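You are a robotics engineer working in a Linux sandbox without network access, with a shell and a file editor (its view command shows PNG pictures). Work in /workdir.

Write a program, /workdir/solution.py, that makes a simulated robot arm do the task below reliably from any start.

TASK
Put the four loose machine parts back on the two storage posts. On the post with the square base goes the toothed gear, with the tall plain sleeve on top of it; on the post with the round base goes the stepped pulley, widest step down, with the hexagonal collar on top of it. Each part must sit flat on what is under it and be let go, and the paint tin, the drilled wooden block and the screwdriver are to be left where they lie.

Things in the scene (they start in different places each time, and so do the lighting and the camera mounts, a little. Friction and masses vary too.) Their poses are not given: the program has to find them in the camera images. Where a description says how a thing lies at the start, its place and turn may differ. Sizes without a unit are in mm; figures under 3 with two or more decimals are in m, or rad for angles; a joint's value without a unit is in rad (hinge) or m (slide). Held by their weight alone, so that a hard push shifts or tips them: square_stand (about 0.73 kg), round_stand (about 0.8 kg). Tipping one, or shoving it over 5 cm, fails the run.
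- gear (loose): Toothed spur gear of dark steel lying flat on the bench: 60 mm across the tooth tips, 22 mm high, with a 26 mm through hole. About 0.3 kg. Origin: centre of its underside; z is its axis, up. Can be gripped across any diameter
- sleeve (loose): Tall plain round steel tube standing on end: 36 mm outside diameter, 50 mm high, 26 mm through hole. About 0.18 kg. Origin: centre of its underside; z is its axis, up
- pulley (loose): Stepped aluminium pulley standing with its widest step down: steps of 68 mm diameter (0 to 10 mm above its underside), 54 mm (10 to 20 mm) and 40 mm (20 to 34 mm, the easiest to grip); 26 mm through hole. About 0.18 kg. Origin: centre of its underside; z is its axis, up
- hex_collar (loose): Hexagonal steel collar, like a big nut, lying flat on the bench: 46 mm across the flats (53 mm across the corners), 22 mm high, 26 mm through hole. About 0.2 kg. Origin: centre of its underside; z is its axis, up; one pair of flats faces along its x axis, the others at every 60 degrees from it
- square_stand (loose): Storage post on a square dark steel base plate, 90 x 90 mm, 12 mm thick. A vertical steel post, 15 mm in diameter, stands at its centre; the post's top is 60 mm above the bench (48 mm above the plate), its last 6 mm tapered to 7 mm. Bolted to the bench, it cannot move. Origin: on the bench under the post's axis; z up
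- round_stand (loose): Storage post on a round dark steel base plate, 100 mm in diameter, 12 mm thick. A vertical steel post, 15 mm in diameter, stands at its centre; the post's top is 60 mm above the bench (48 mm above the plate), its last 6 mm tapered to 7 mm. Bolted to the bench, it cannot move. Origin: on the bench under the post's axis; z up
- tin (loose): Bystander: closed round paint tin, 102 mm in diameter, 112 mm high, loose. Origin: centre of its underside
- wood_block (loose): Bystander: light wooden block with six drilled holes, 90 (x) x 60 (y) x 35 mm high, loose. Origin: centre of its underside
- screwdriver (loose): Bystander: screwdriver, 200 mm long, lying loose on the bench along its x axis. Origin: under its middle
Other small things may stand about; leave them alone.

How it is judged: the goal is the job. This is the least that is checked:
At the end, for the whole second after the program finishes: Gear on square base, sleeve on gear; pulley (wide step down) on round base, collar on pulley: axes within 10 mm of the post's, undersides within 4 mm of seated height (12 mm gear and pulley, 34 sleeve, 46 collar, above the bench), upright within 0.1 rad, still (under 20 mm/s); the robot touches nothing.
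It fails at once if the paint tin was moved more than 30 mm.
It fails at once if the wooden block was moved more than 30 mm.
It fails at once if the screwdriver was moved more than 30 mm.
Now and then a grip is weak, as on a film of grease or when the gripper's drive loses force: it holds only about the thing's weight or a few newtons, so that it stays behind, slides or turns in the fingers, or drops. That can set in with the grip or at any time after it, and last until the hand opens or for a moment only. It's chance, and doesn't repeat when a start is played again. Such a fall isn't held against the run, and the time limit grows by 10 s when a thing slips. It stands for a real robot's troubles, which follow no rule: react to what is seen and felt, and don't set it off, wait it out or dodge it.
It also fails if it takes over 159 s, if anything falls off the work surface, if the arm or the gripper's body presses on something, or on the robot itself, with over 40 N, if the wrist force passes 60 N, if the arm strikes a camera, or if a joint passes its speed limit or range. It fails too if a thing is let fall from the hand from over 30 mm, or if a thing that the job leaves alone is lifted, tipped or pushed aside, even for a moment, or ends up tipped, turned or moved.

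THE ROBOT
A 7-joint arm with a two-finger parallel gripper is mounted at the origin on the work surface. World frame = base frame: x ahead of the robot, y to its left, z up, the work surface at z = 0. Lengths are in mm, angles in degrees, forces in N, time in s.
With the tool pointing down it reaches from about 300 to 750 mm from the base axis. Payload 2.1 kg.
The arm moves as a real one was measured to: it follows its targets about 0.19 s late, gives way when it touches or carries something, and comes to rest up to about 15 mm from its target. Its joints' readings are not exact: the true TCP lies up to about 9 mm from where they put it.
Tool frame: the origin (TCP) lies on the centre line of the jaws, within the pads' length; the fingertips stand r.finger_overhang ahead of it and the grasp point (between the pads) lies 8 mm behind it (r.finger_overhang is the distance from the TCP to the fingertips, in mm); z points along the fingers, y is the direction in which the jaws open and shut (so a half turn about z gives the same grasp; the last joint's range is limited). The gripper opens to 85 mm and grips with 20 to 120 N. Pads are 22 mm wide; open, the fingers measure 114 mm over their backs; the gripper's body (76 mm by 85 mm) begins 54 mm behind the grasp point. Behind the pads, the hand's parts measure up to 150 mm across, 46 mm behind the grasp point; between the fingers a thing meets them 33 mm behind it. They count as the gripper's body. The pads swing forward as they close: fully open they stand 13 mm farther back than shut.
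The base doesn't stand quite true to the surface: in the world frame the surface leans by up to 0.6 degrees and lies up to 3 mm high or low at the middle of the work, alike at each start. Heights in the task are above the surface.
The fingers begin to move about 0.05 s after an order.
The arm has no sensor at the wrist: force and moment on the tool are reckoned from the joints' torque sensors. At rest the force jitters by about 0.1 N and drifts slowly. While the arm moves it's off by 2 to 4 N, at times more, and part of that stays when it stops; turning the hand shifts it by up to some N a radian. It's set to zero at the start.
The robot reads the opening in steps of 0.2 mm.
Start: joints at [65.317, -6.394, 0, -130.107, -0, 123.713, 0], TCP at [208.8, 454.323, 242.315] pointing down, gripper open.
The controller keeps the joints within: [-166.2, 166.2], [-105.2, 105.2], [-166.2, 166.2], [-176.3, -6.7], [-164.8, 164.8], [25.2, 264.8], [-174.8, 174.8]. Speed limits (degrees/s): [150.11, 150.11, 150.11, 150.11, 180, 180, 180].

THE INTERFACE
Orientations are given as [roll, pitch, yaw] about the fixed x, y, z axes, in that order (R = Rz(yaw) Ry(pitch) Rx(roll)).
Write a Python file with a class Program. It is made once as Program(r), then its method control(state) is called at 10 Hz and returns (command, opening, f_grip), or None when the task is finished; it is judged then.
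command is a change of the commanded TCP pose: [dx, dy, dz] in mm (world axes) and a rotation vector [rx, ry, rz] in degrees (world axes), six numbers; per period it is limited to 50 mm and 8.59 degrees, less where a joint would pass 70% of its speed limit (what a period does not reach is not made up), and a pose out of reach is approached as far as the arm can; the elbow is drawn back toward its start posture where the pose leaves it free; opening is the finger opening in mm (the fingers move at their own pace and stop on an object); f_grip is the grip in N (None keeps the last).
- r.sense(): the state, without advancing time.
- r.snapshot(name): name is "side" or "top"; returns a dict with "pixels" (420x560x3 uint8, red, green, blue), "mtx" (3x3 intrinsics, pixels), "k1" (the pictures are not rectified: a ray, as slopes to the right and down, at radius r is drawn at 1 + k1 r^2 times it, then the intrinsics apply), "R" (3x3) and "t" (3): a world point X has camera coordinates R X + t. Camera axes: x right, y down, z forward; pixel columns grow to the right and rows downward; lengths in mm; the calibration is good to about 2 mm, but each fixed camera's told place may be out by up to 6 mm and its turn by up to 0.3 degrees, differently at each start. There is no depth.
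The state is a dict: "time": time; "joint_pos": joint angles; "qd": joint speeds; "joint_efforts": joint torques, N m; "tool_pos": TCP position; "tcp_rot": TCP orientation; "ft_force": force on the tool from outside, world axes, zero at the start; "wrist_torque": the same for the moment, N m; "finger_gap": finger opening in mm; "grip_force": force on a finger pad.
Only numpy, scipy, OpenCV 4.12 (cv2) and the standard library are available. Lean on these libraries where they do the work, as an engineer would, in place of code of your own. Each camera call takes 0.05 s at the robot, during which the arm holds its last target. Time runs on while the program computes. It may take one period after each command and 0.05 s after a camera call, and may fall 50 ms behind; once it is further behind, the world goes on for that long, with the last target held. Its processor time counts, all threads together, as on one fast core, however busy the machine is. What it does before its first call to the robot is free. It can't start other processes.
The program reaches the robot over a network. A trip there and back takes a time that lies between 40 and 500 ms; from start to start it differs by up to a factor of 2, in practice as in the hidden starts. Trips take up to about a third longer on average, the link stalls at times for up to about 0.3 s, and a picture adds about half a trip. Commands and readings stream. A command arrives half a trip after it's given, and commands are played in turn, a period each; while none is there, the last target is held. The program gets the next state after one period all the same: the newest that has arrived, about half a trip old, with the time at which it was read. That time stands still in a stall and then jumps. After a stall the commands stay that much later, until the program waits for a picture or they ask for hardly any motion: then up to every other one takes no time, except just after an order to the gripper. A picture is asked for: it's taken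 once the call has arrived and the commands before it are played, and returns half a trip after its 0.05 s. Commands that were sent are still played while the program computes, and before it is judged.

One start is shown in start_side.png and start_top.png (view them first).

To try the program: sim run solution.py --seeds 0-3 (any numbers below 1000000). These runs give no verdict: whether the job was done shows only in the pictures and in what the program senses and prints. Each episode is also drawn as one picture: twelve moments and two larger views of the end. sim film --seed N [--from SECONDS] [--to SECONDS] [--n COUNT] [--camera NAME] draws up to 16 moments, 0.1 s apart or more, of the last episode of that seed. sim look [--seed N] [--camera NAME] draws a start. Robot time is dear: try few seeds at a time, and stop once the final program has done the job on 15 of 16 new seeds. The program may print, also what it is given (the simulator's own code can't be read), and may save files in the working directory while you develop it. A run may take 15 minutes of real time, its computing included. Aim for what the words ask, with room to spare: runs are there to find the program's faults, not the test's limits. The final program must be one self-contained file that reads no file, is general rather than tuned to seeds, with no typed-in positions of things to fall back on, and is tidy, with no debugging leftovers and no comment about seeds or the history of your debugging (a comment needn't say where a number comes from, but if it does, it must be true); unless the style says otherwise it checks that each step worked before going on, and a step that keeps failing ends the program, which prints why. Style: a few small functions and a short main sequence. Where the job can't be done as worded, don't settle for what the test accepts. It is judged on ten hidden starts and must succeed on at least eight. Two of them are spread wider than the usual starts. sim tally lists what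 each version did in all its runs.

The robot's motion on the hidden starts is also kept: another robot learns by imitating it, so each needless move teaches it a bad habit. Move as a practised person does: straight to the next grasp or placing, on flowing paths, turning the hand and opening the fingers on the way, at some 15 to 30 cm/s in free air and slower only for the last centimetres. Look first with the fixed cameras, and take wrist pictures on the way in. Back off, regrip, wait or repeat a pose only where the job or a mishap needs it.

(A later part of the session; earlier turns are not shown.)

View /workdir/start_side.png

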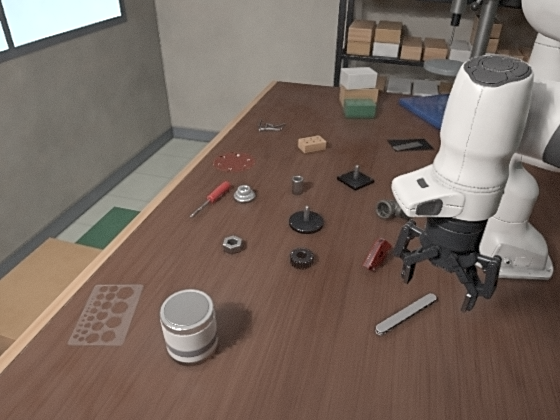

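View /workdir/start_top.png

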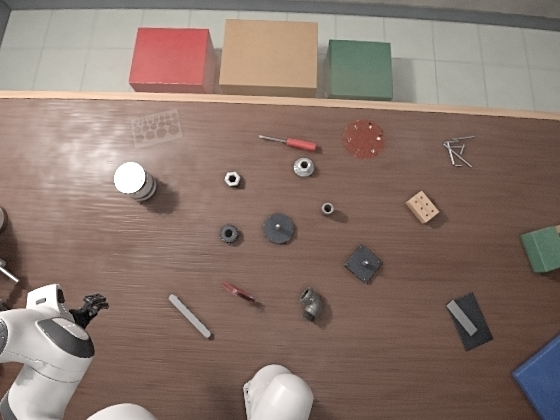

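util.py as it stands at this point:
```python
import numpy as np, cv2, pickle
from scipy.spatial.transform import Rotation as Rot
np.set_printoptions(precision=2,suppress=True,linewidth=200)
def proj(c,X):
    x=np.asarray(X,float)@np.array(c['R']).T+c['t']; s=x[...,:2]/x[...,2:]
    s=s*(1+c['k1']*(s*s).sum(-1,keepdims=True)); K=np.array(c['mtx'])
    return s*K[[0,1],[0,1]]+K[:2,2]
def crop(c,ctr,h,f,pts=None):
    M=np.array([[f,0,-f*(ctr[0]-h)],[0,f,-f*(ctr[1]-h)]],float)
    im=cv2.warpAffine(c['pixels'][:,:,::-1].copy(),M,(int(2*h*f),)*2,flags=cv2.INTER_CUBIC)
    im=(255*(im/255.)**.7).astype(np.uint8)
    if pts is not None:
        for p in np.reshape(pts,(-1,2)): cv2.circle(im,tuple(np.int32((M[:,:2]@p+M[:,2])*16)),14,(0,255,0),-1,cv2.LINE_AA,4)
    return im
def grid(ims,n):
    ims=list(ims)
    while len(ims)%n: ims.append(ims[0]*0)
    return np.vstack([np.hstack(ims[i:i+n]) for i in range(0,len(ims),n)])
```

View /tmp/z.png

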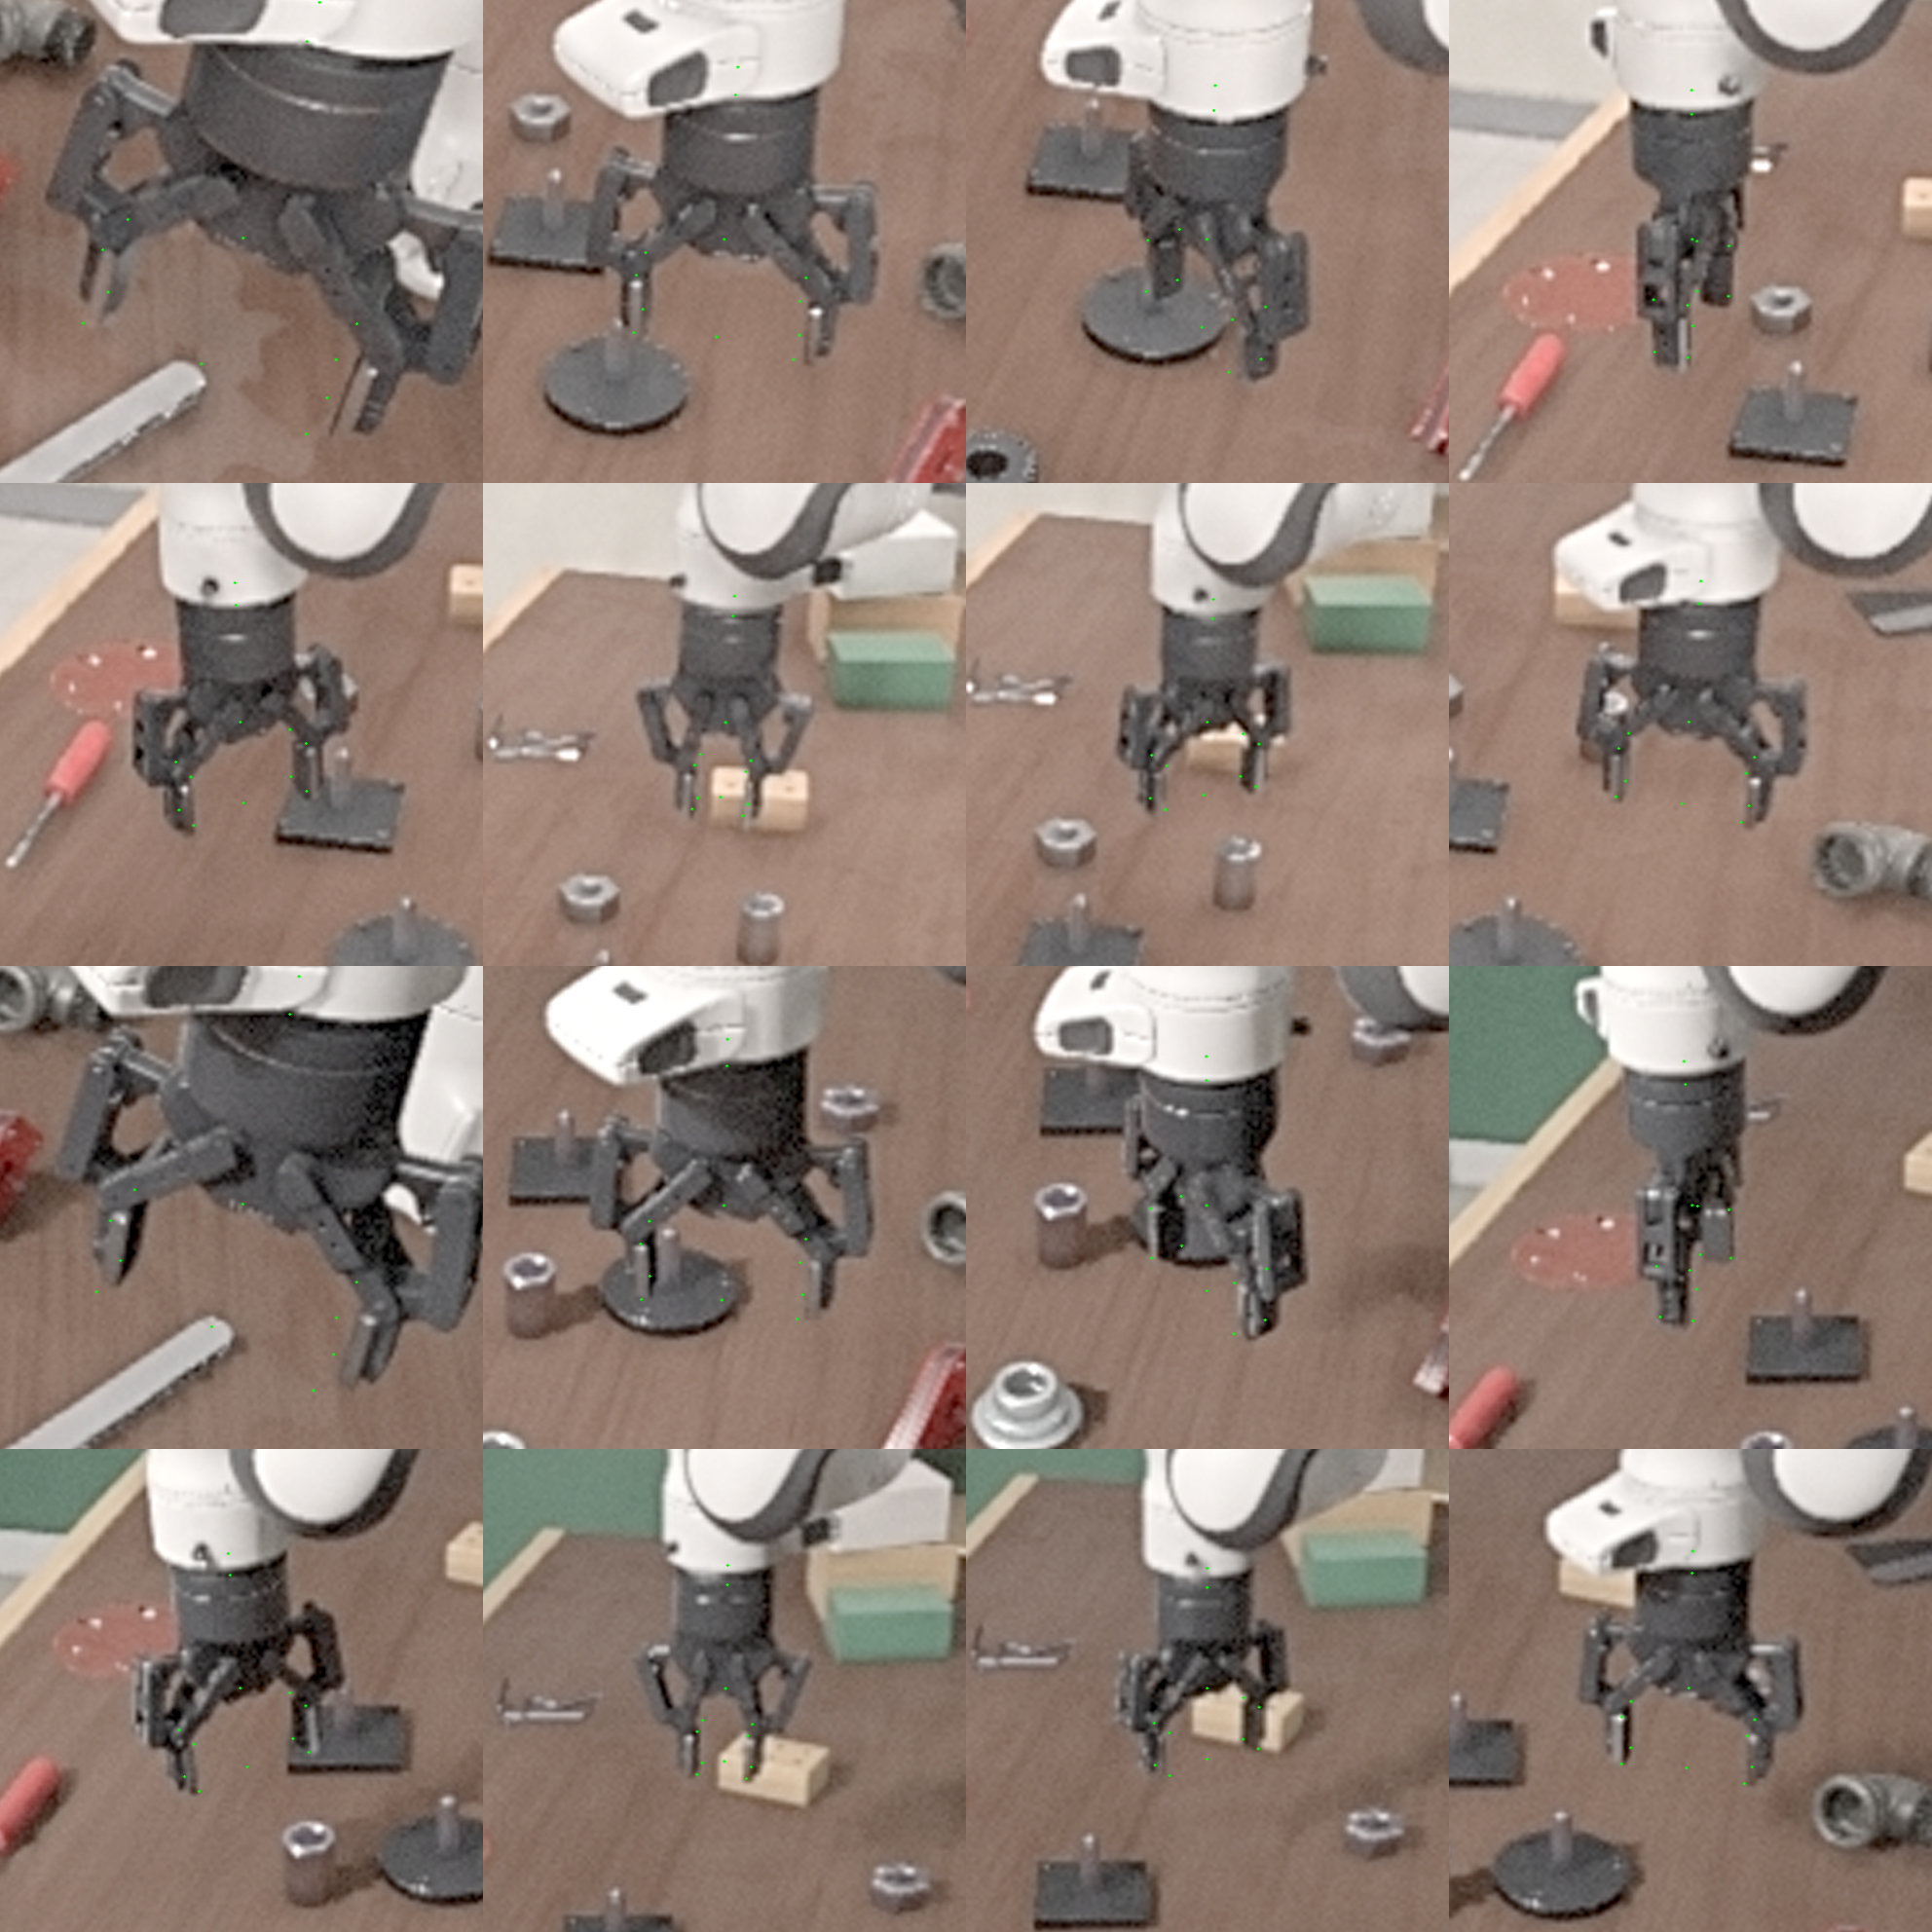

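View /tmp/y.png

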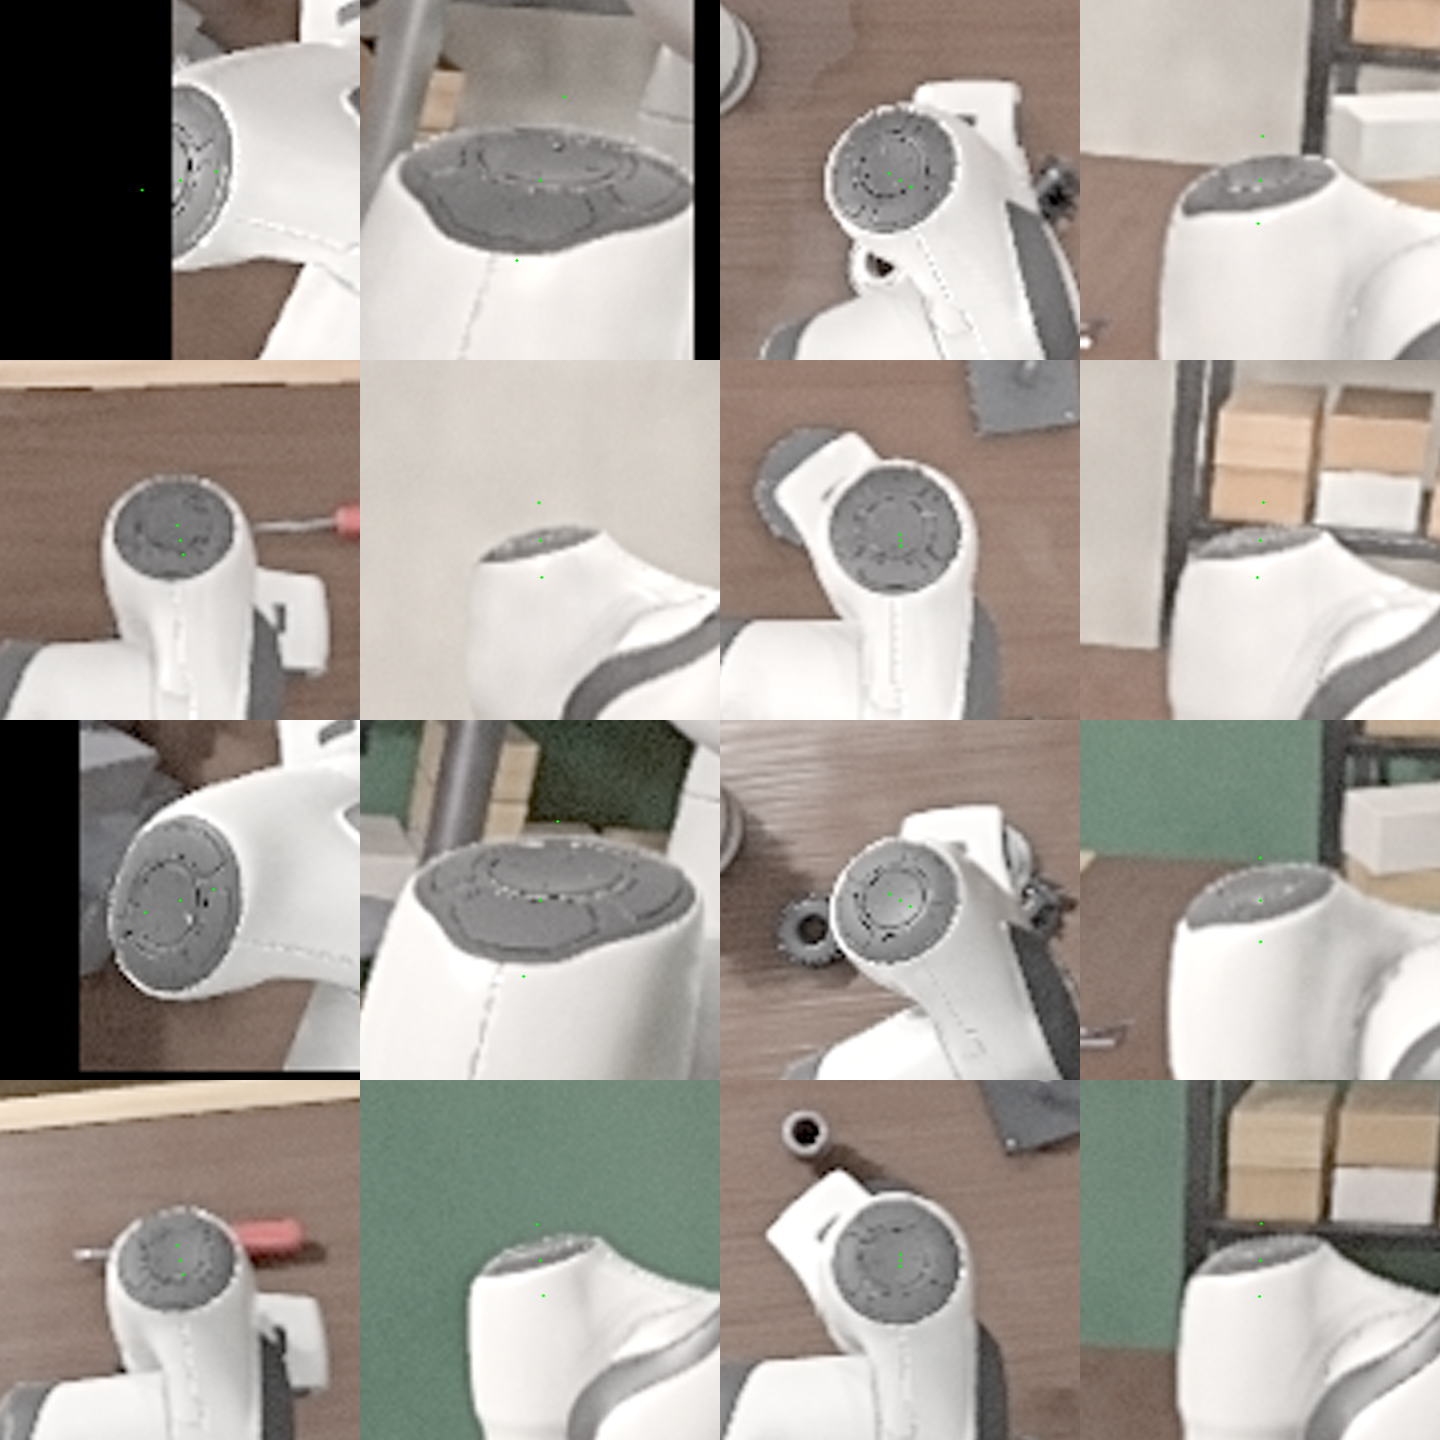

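```bash
cd /workdir; cat > vis.py <<'E'
from collections import namedtuple
import cv2
import numpy as np
from scipy.optimize import linear_sum_assignment
from scipy.spatial.transform import Rotation

ROUND = 24
# A shape is a stack of prisms, top one first: (corner radius, sides, from height, to height).
SHAPES = {
    "gear": [(29, ROUND, 0, 22)],
    "sleeve": [(18, ROUND, 0, 50)],
    "pulley": [(20, ROUND, 20, 34), (27, ROUND, 10, 20), (34, ROUND, 0, 10)],
    "collar": [(26.5, 6, 0, 22)],
    "square stand": [(7.5, ROUND, 12, 56), (63.6, 4, 0, 12)],
    "round stand": [(7.5, ROUND, 12, 56), (50, ROUND, 0, 12)],
    "tin": [(51, ROUND, 0, 112)],
}
PARTS = ("gear", "sleeve", "pulley", "collar")
BORE = 13

def pose(position, rotation=None):
    T = np.eye(4); T[:3, 3] = position
    if rotation is not None: T[:3, :3] = rotation
    return T
def turn(axis, degrees):
    return Rotation.from_euler(axis, degrees, degrees=True).as_matrix()
def apply(T, p): return np.asarray(p, float) @ T[:3, :3].T + T[:3, 3]
def ring(radius, sides, z):
    a = (np.arange(sides) + 0.5) * 2 * np.pi / sides
    return np.c_[radius * np.cos(a), radius * np.sin(a), np.full(sides, z)]

class View:
    def __init__(self, name, shot):
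        self.name, self.shot = name, shot
        self.rgb = shot["pixels"].astype(np.float32)
        r, g, b = cv2.split(self.rgb)
        self.grey = (r + g + b) / 3
        self.red = r - (g + b) / 2
        layers = cv2.merge([40 * np.log(self.grey + 25), 1.5 * self.red * 100 / (self.grey + 50)])
        self.slopes = np.dstack([cv2.Sobel(layers, -1, *d, scale=1 / 8) for d in ((1, 0), (0, 1))])
    def project(self, points, error=np.zeros(6)):
        c = np.asarray(points) @ np.transpose(self.shot["R"]) + self.shot["t"]
        c = c + np.cross(error[:3], c) + error[3:]
        s = c[..., :2] / c[..., 2:]
        s = s * (1 + self.shot["k1"] * np.sum(s * s, -1, keepdims=True))
        K = np.asarray(self.shot["mtx"])
        return s * K.diagonal()[:2] + K[:2, 2]

def sample(image, pixels):
    return cv2.remap(image, np.float32(pixels), None, cv2.INTER_LINEAR)

def hull(pixels):
    return cv2.convexHull(np.float32(pixels))[:, 0]

def trace(polygon):
    """Points a pixel apart along a closed polygon, each with its normal."""
    sides = np.roll(polygon, -1, 0) - polygon
    lengths = np.linalg.norm(sides, axis=1) + 1e-9
    ends = np.cumsum(lengths)
    s = np.linspace(0, ends[-1], int(ends[-1]) + 1, endpoint=False)
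    i = np.searchsorted(ends, s)
    along = sides[i] / lengths[i, None]
    return np.c_[polygon[i] + along * (s - ends[i] + lengths[i])[:, None], along[:, 1], -along[:, 0]]

def depth_in(polygon, edges):
    return np.array([cv2.pointPolygonTest(polygon, (float(u), float(v)), True) for u, v in edges[:, :2]])

def shape_edges(project, name, T, hidden=()):
    hidden, found = list(hidden), []
    for k, (radius, sides, low, high) in enumerate(SHAPES[name]):
        top, bottom = (project(apply(T, ring(radius, sides, z))) for z in (high, low))
        outline, rim = hull(np.r_[top, bottom]), trace(top)
        edges = [trace(outline), rim[depth_in(outline, rim) > 1.5]]
        if k == 0 and name in PARTS:
            edges.append(trace(project(apply(T, ring(BORE, ROUND, high)))))
        edges = np.concatenate(edges)
        for cover in hidden:
            edges = edges[depth_in(cover, edges) < -0.5]
        found.append(edges)
        hidden.append(outline)
    return np.concatenate(found)

def match(view, edges, reach):
    """The shift, in pixels, that lays the edges best on the picture's, and how well (0 to 1)."""
    best = np.zeros(2)
    for span, step in ((reach, 0.75), (0.6, 0.15)):
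        ticks = np.arange(-round(span / step), round(span / step) + 1) * step
        shifts = best + np.stack(np.meshgrid(ticks, ticks), -1).reshape(-1, 2)
        g = sample(view.slopes, shifts[:, None] + edges[:, :2])
        nu, nv = np.float32(edges[:, 2:].T[..., None])
        across, along = g[..., :2] * nu + g[..., 2:] * nv, g[..., :2] * nv - g[..., 2:] * nu
        across, along = (np.hypot(a[..., 0], a[..., 1]) for a in (across, along))
        scores = np.mean((across - along) / (across + along + 6), 1)
        best = shifts[scores.argmax()]
    return best, scores.max()

CELL = 2.5
XS, YS = np.arange(180, 860, CELL), np.arange(-600, 600, CELL)
def plan_view(view, image, height):
    x, y = np.meshgrid(XS, YS, indexing="ij")
    return sample(image, view.project(np.dstack([x, y, np.full_like(x, height)])))

def candidates(top, name, count=4):
    radius, sides, _, height = SHAPES[name][-1]
    radius *= np.sqrt(sides * np.sin(2 * np.pi / sides) / (2 * np.pi))
    n = int((radius + 14) / CELL)
    d = CELL * np.hypot(*np.mgrid[-n:n + 1, -n:n + 1]).astype(np.float32)
    redness = plan_view(top, np.clip(top.red / (top.grey + 15), 0, 0.35), height)
    mask = np.float32((d < radius + 14) & (d > (BORE if name in PARTS else -1)))
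    disc = np.float32(np.clip((d - radius) / 8, -0.5, 0.5))
    disc = (disc - np.average(disc, weights=mask)) * mask
    mask /= mask.sum()
    mean, square = (cv2.filter2D(redness ** p, -1, mask) for p in (1, 2))
    fit = cv2.filter2D(redness, -1, disc / np.linalg.norm(disc)) * np.sqrt(mask.max() / (square - mean ** 2 + 0.02 ** 2))
    for _ in range(count):
        _, score, _, (j, i) = cv2.minMaxLoc(fit)
        cv2.circle(fit, (j, i), int(50 / CELL), -1, -1)
        yield np.array([XS[i], YS[j], 0]), score
E
cat > t1.py <<'E'
from vis import *
import util,pickle,time
ims=[]
for s in range(24):
    d=pickle.load(open(f'data/seed{s}.pkl','rb')); t0=time.process_time()
    top,side=View('top',d['top']),View('side',d['side'])
    out=[];row=[]
    for name in SHAPES:
        res=[]
        for p,sc in candidates(top,name):
            sides=SHAPES[name][-1][1]
            b=max((match(top,shape_edges(top.project,name,pose(p,turn('z',y))),1.5)[::-1]+(y,) for y in (np.arange(0,360/sides,7.5) if sides<ROUND else [0])),key=lambda a:a[0])
            T=pose(p,turn('z',b[2]))
            sh,ss=match(side,shape_edges(side.project,name,T),6)
            res.append((sc,b[0],ss,p,T,b[1],sh))
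        res.sort(key=lambda r:-(r[0]+r[1]+r[2]))
        out.append(name[:3]+' '+' '.join('%2.0f/%2.0f/%2.0f'%tuple(100*np.array(r[:3])) for r in res[:2]))
        r=res[0]
        for v,sh in ((top,r[5]),(side,r[6])):
            e=shape_edges(v.project,name,r[4])[:,:2]+sh
            row.append(util.crop(v.shot,e.mean(0),24,3,e[::2]))
    ims+=row
    print(s,'%.2f'%(time.process_time()-t0),' | '.join(out))
cv2.imwrite('/tmp/z.png',util.grid(ims[:168],14));cv2.imwrite('/tmp/y.png',util.grid(ims[168:],14))
E
OMP_NUM_THREADS=1 python3 t1.py
```

View /tmp/z.png

```text
0 2.51 gea 94/47/48 91/41/37 | sle 92/51/30 63/37/14 | pul 93/40/36 93/36/25 | col 91/50/36 79/38/31 | squ 88/38/35 97/21/20 | rou 97/39/40 88/23/26 | tin 81/51/49 91/31/15
1 2.03 gea 94/39/40 89/39/30 | sle 80/49/45 61/40/21 | pul 95/39/33 91/32/26 | col 91/54/48 82/36/33 | squ 87/34/35 96/19/20 | rou 95/40/39 86/22/28 | tin 84/44/41 90/30/14
2 1.72 gea 95/38/44 92/40/38 | sle 85/51/35 62/33/15 | pul 96/40/27 90/32/28 | col 91/50/43 86/35/32 | squ 87/35/28 95/24/21 | rou 96/40/42 87/27/19 | tin 85/48/47 89/25/14
3 1.63 gea 94/35/40 89/40/39 | sle 89/48/32 65/42/18 | pul 95/41/28 90/29/27 | col 94/52/37 83/30/28 | squ 87/29/45 95/22/21 | rou 96/37/43 86/21/25 | tin 86/46/46 88/23/11
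4 2.05 gea 91/40/34 82/40/29 | sle 77/47/39 66/38/12 | pul 95/37/34 77/33/21 | col 93/50/38 85/32/10 | squ 87/33/40 95/20/22 | rou 96/37/37 88/23/25 | tin 86/43/44 89/24/10
5 2.47 gea 91/46/44 87/39/34 | sle 86/47/35 67/40/15 | pul 93/41/41 86/35/24 | col 94/53/36 81/47/30 | squ 88/36/37 95/22/22 | rou 95/36/42 88/25/27 | tin 88/41/49 88/27/11
6 2.14 gea 89/39/37 91/29/40 | sle 85/39/23 64/43/18 | pul 95/38/39 87/23/26 | col 92/54/38 78/25/28 | squ 85/30/47 93/18/22 | rou 94/32/41 85/21/28 | tin 86/45/47 86/23/10
7 1.63 gea 95/44/39 93/45/38 | sle 90/44/32 65/40/15 | pul 96/43/32 92/36/27 | col 93/55/40 82/39/28 | squ 88/38/34 95/21/21 | rou 95/37/44 88/26/24 | tin 83/50/48 89/23/ 9
8 2.03 gea 96/43/42 95/49/35 | sle 93/48/31 63/45/17 | pul 96/44/37 92/37/28 | col 93/60/33 84/35/31 | squ 89/40/43 96/22/23 | rou 96/37/42 88/26/25 | tin 82/56/49 89/26/15
9 2.18 gea 95/46/39 89/43/37 | sle 89/46/31 61/40/11 | pul 95/41/35 91/36/25 | col 91/54/47 83/37/27 | squ 88/42/37 95/22/20 | rou 96/39/42 89/29/30 | tin 92/50/48 89/24/14
10 2.07 gea 93/42/29 94/37/31 | sle 85/44/24 64/39/12 | pul 96/38/30 89/30/18 | col 93/51/29 83/35/21 | squ 88/31/37 96/20/19 | rou 96/35/35 88/22/24 | tin 89/47/39 89/24/16
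11 2.09 gea 94/41/36 93/41/33 | sle 84/42/34 61/42/20 | pul 96/37/30 87/30/26 | col 91/55/41 85/34/28 | squ 87/37/32 94/21/21 | rou 94/37/41 87/26/29 | tin 90/38/43 89/24/ 7
12 1.89 gea 93/39/42 91/41/38 | sle 86/44/32 62/44/21 | pul 95/39/30 88/32/26 | col 91/58/45 83/41/33 | squ 87/34/39 95/20/22 | rou 95/37/39 86/23/22 | tin 87/46/47 88/25/13
13 1.65 gea 94/42/45 92/42/38 | sle 82/47/40 64/42/20 | pul 96/43/36 89/33/30 | col 92/55/47 85/35/34 | squ 88/33/35 95/22/26 | rou 96/37/44 88/24/26 | tin 85/35/46 89/24/15
14 1.75 gea 92/41/37 90/42/32 | sle 85/42/33 64/40/23 | pul 96/38/30 84/37/17 | col 92/51/41 82/48/25 | squ 86/34/38 94/19/25 | rou 95/36/44 86/24/23 | tin 86/43/44 88/30/12
15 1.60 gea 93/42/40 92/41/31 | sle 90/53/37 63/44/20 | pul 93/37/35 79/37/24 | col 93/54/43 83/43/26 | squ 88/37/40 96/25/18 | rou 95/45/31 88/27/29 | tin 87/48/46 91/26/ 7
16 1.63 gea 95/44/45 92/45/39 | sle 91/53/32 63/44/19 | pul 95/43/40 87/34/32 | col 91/56/47 86/38/38 | squ 85/32/39 94/22/22 | rou 95/39/43 85/23/27 | tin 87/51/50 88/31/16
17 1.63 gea 93/35/41 89/38/30 | sle 85/38/38 68/39/17 | pul 96/41/28 87/29/27 | col 94/48/31 86/30/29 | squ 87/33/42 94/20/23 | rou 95/34/46 88/23/26 | tin 85/46/47 87/23/ 9
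18 1.94 gea 95/43/43 93/39/36 | sle 82/42/36 64/40/12 | pul 94/37/36 90/32/28 | col 92/50/40 85/35/32 | squ 88/37/38 96/22/20 | rou 96/40/42 88/24/26 | tin 90/42/48 90/22/17
19 1.63 gea 93/42/42 90/41/35 | sle 91/51/29 66/44/23 | pul 96/41/34 86/38/24 | col 93/55/42 86/45/27 | squ 88/35/39 95/20/20 | rou 95/35/41 88/24/29 | tin 90/40/49 87/23/ 9
20 1.63 gea 93/38/43 91/40/30 | sle 89/49/42 62/43/11 | pul 95/39/32 85/28/32 | col 92/56/41 83/35/32 | squ 86/33/36 95/20/23 | rou 95/37/43 86/21/29 | tin 82/48/46 89/25/16
21 2.10 gea 94/44/41 92/40/35 | sle 90/50/24 64/39/13 | pul 95/41/32 88/32/30 | col 93/53/39 85/36/31 | squ 87/43/43 94/20/23 | rou 95/35/45 87/26/24 | tin 91/40/44 89/23/16
22 2.26 gea 94/43/37 90/39/32 | sle 88/47/21 63/38/13 | pul 95/40/34 91/32/21 | col 93/52/49 85/38/26 | squ 88/35/36 96/22/17 | rou 97/37/34 88/24/24 | tin 82/48/44 90/25/12
23 2.13 gea 95/41/41 89/39/35 | sle 87/46/37 68/41/19 | pul 95/38/39 90/33/28 | col 95/51/35 85/34/30 | squ 88/34/41 95/24/21 | rou 96/41/42 88/24/29 | tin 89/48/48 89/25/16
```

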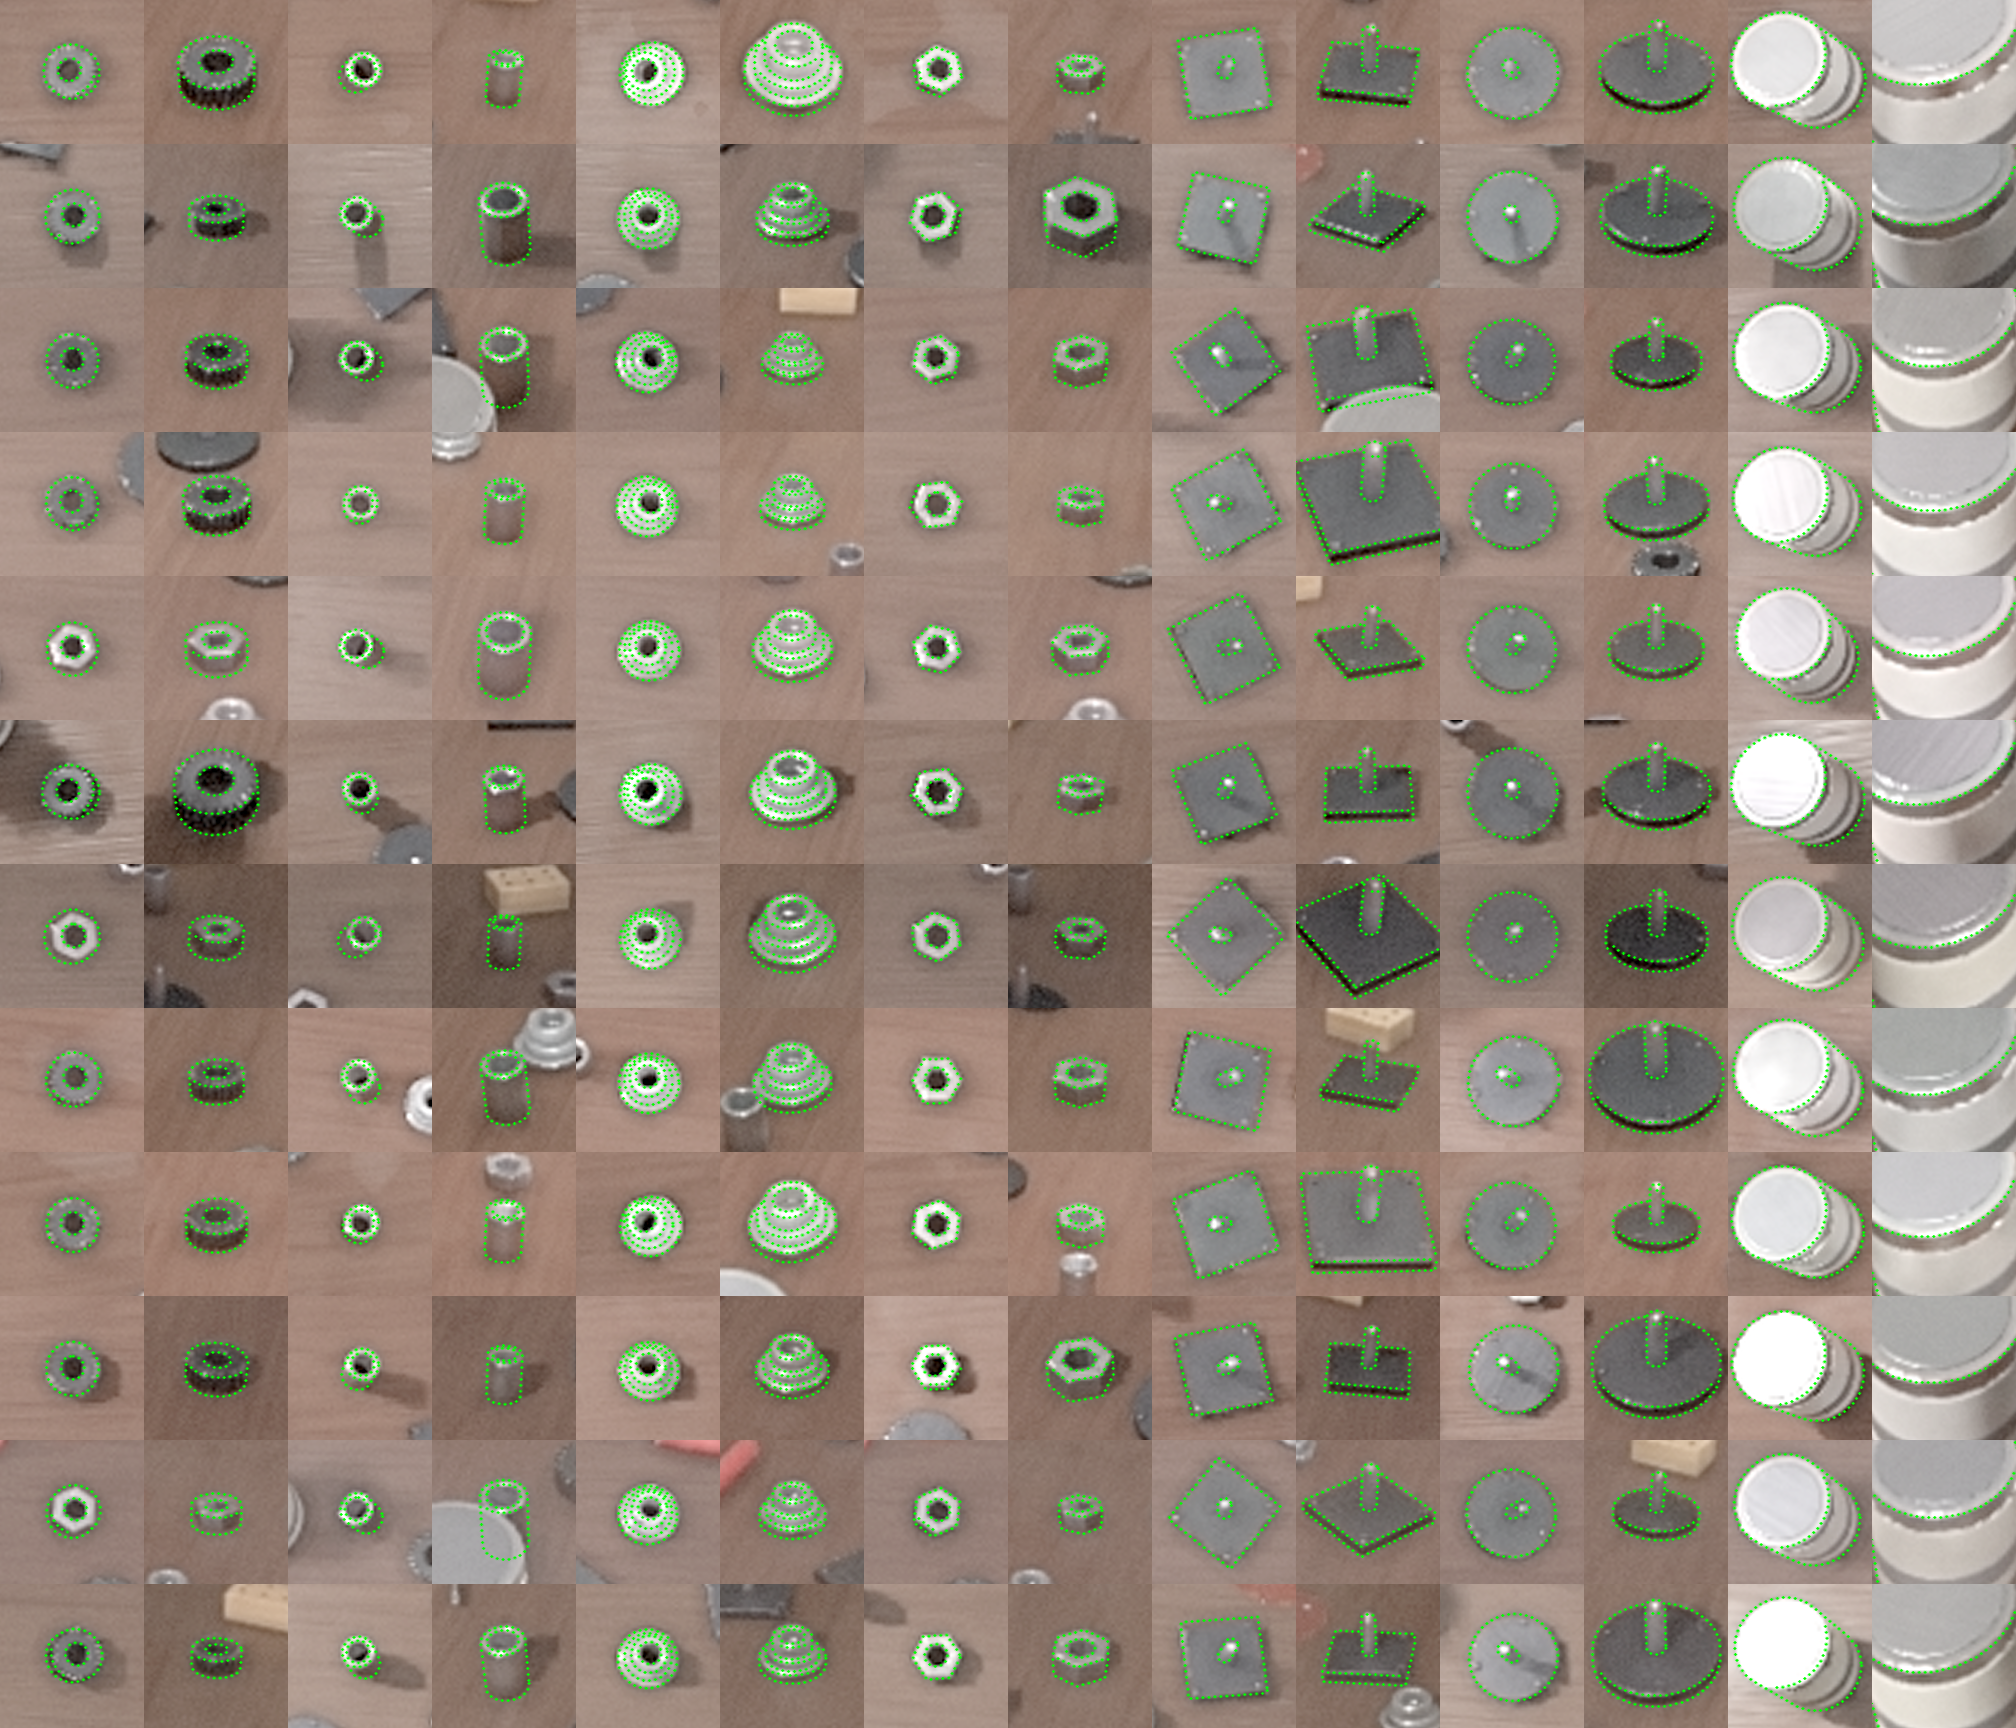

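```bash
cd /workdir; cat >> vis.py <<'E'

LINKS = [(0, 0, 333), (0, -90, 0), (0, 90, 316), (82.5, 90, 0), (-82.5, -90, 384), (0, 90, 0), (88, 90, 0)]
def wrist_frame(joints):
    T = np.eye(4)
    for (a, twist, d), q in zip(LINKS, [*joints[:6], 0]):
        (ca, c), (sa, s) = np.cos(np.radians([twist, q])), np.sin(np.radians([twist, q]))
        T = T @ [[c, -s, 0, a], [s * ca, c * ca, -sa, -d * sa], [s * sa, c * sa, ca, d * ca], [0, 0, 0, 1]]
    return T
E
cat > t2.py <<'E'
from vis import *
import util,pickle
from scipy.optimize import minimize
data=[]
for f in ('2f7a0ec1','70041032'):
    log,pics=pickle.load(open(f'logs/p2_{f}.pkl','rb'))
    for p in pics:
        st=p['st'];T=wrist_frame(st['joint_pos'])
        if f[0]=='2': print(apply(np.linalg.inv(T),st['tool_pos']), Rotation.from_matrix(T[:3,:3].T@turn('xyz',st['tcp_rot'])).as_rotvec(degrees=True),st['joint_pos'][6])
        data.append((View('top',p['top']),View('side',p['side']),T))
L=apply(np.linalg.inv(T),st['tool_pos'])[2]
def cap(v,T,a):
    r=ring(1,ROUND,0)*[a[0],a[1],0]; r[:,2]=r[:,0]*.25
    return trace(v.project(apply(T,r+[0,0,L-340])))
def body(v,T,a):
    rf,zf,rb,z1=a
    white=hull(v.project(apply(T,np.r_[ring(rf,48,L-zf),ring(rf,48,L-zf-30)])))
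    black=hull(v.project(apply(T,np.r_[ring(rb,48,L-z1),ring(rb,48,L-zf)])))
    w,b=trace(white),trace(black)
    lo=v.project(apply(T,[0,0,L-zf]))[1]
    return np.r_[w[(w[:,1]>lo)],b[(depth_in(white,b)<-1)&(abs(b[:,3])<.3)]]
for a in [(32,32),(34,32),(34,34),(36,34),(38,34),(36,36),(38,36)]:
    print(a,np.mean([match(t,cap(t,T,a),6)[1] for i,(t,s,T) in enumerate(data) if i%10]))
for a in [(rf,160,rb,115) for rf in (41,43,44,45,47) for rb in (36.5,37.5,38.5)]:
    print(a,np.mean([match(s,body(s,T,a),6)[1] for i,(t,s,T) in enumerate(data) if i%10]))
ims=[]
for t,s,T in data:
    e=cap(t,T,(36,34)); sh,sc=match(t,e,6); ims.append(util.crop(t.shot,e[:,:2].mean(0),32,5,e[:,:2]+sh))
    e=body(s,T,(44,160,37.5,115)); sh2,sc2=match(s,e,6); ims.append(util.crop(s.shot,e[:,:2].mean(0),32,5,e[:,:2]+sh2))
    print(sh,'%.2f'%sc,sh2,'%.2f'%sc2)
cv2.imwrite('/tmp/z.png',util.grid(ims,6))
E
OMP_NUM_THREADS=1 python3 t2.py
```

View /tmp/z.png

```text
[  0.   -0.  269.4] [ 0. -0.  0.] 0.00011640771054392282
[  0.   -0.  269.4] [  0.     0.   -59.39] -59.388542281689254
[  0.   -0.  269.4] [  0.     0.   -22.43] -22.43058120923085
[ -0.   -0.  269.4] [ 0.   -0.   22.66] 22.66089847766616
[ -0.   -0.  269.4] [ 0.   -0.    3.85] 3.84529080085796
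[  0.   -0.  269.4] [ 0.   -0.   46.91] 46.906530654506845
[ -0.   -0.  269.4] [ 0.   -0.   64.43] 64.43399247414864
[ -0.   -0.  269.4] [ 0.   -0.   22.43] 22.430157379939775
[  0.   -0.  269.4] [  0.     0.   -83.44] -83.44307582576991
[  0.   -0.  269.4] [  0.     0.   -39.77] -39.772406000966654
(32, 32) 0.455441
(34, 32) 0.49532425
(34, 34) 0.5233785
(36, 34) 0.50122225
(38, 34) 0.46298397
(36, 36) 0.49076858
(38, 36) 0.4436928
(41, 160, 36.5, 115) 0.48156294
(41, 160, 37.5, 115) 0.47760794
(41, 160, 38.5, 115) 0.4571636
(43, 160, 36.5, 115) 0.4819455
(43, 160, 37.5, 115) 0.47973272
(43, 160, 38.5, 115) 0.46120214
(44, 160, 36.5, 115) 0.4820022
(44, 160, 37.5, 115) 0.47559154
(44, 160, 38.5, 115) 0.4607001
(45, 160, 36.5, 115) 0.47532877
(45, 160, 37.5, 115) 0.47427908
(45, 160, 38.5, 115) 0.45557648
(47, 160, 36.5, 115) 0.45695755
(47, 160, 37.5, 115) 0.4550406
(47, 160, 38.5, 115) 0.44201335
[-3.3 -2.7] 0.25 [ 4.65 -6.6 ] 0.26
[-2.4  -3.45] 0.48 [ 1.8 -3.3] 0.33
[-2.4 -3.3] 0.49 [ 1.2  -2.85] 0.49
[-2.25 -3.45] 0.50 [ 1.2  -2.55] 0.52
[-1.65 -4.05] 0.52 [ 0.15 -2.55] 0.51
[-1.5  -3.75] 0.52 [-0.3  -1.65] 0.55
[-0.45 -3.9 ] 0.50 [-0.75 -1.5 ] 0.46
[-0.6 -3.9] 0.50 [-0.6 -1.8] 0.47
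[-1.5  -2.55] 0.51 [ 0.6  -2.25] 0.38
[-1.35 -2.7 ] 0.54 [ 0.75 -2.55] 0.55
[-1.5  0. ] 0.47 [ 4.8  -5.55] 0.27
[-1.2 -0.6] 0.51 [ 1.8  -5.55] 0.31
[-1.65 -0.3 ] 0.47 [ 0.45 -4.35] 0.47
[-1.35 -0.75] 0.47 [ 0.3  -4.65] 0.55
[-1.05 -0.75] 0.48 [-0.6  -4.05] 0.52
[-1.2 -0.6] 0.48 [-1.2 -3.6] 0.53
[-1.2  -0.45] 0.51 [-1.35 -3.15] 0.48
[-0.6  -0.75] 0.51 [-1.65 -2.85] 0.49
[-0.75 -0.45] 0.50 [ 0.3 -3.3] 0.40
[-1.05  0.15] 0.51 [ 0.   -4.05] 0.54
```

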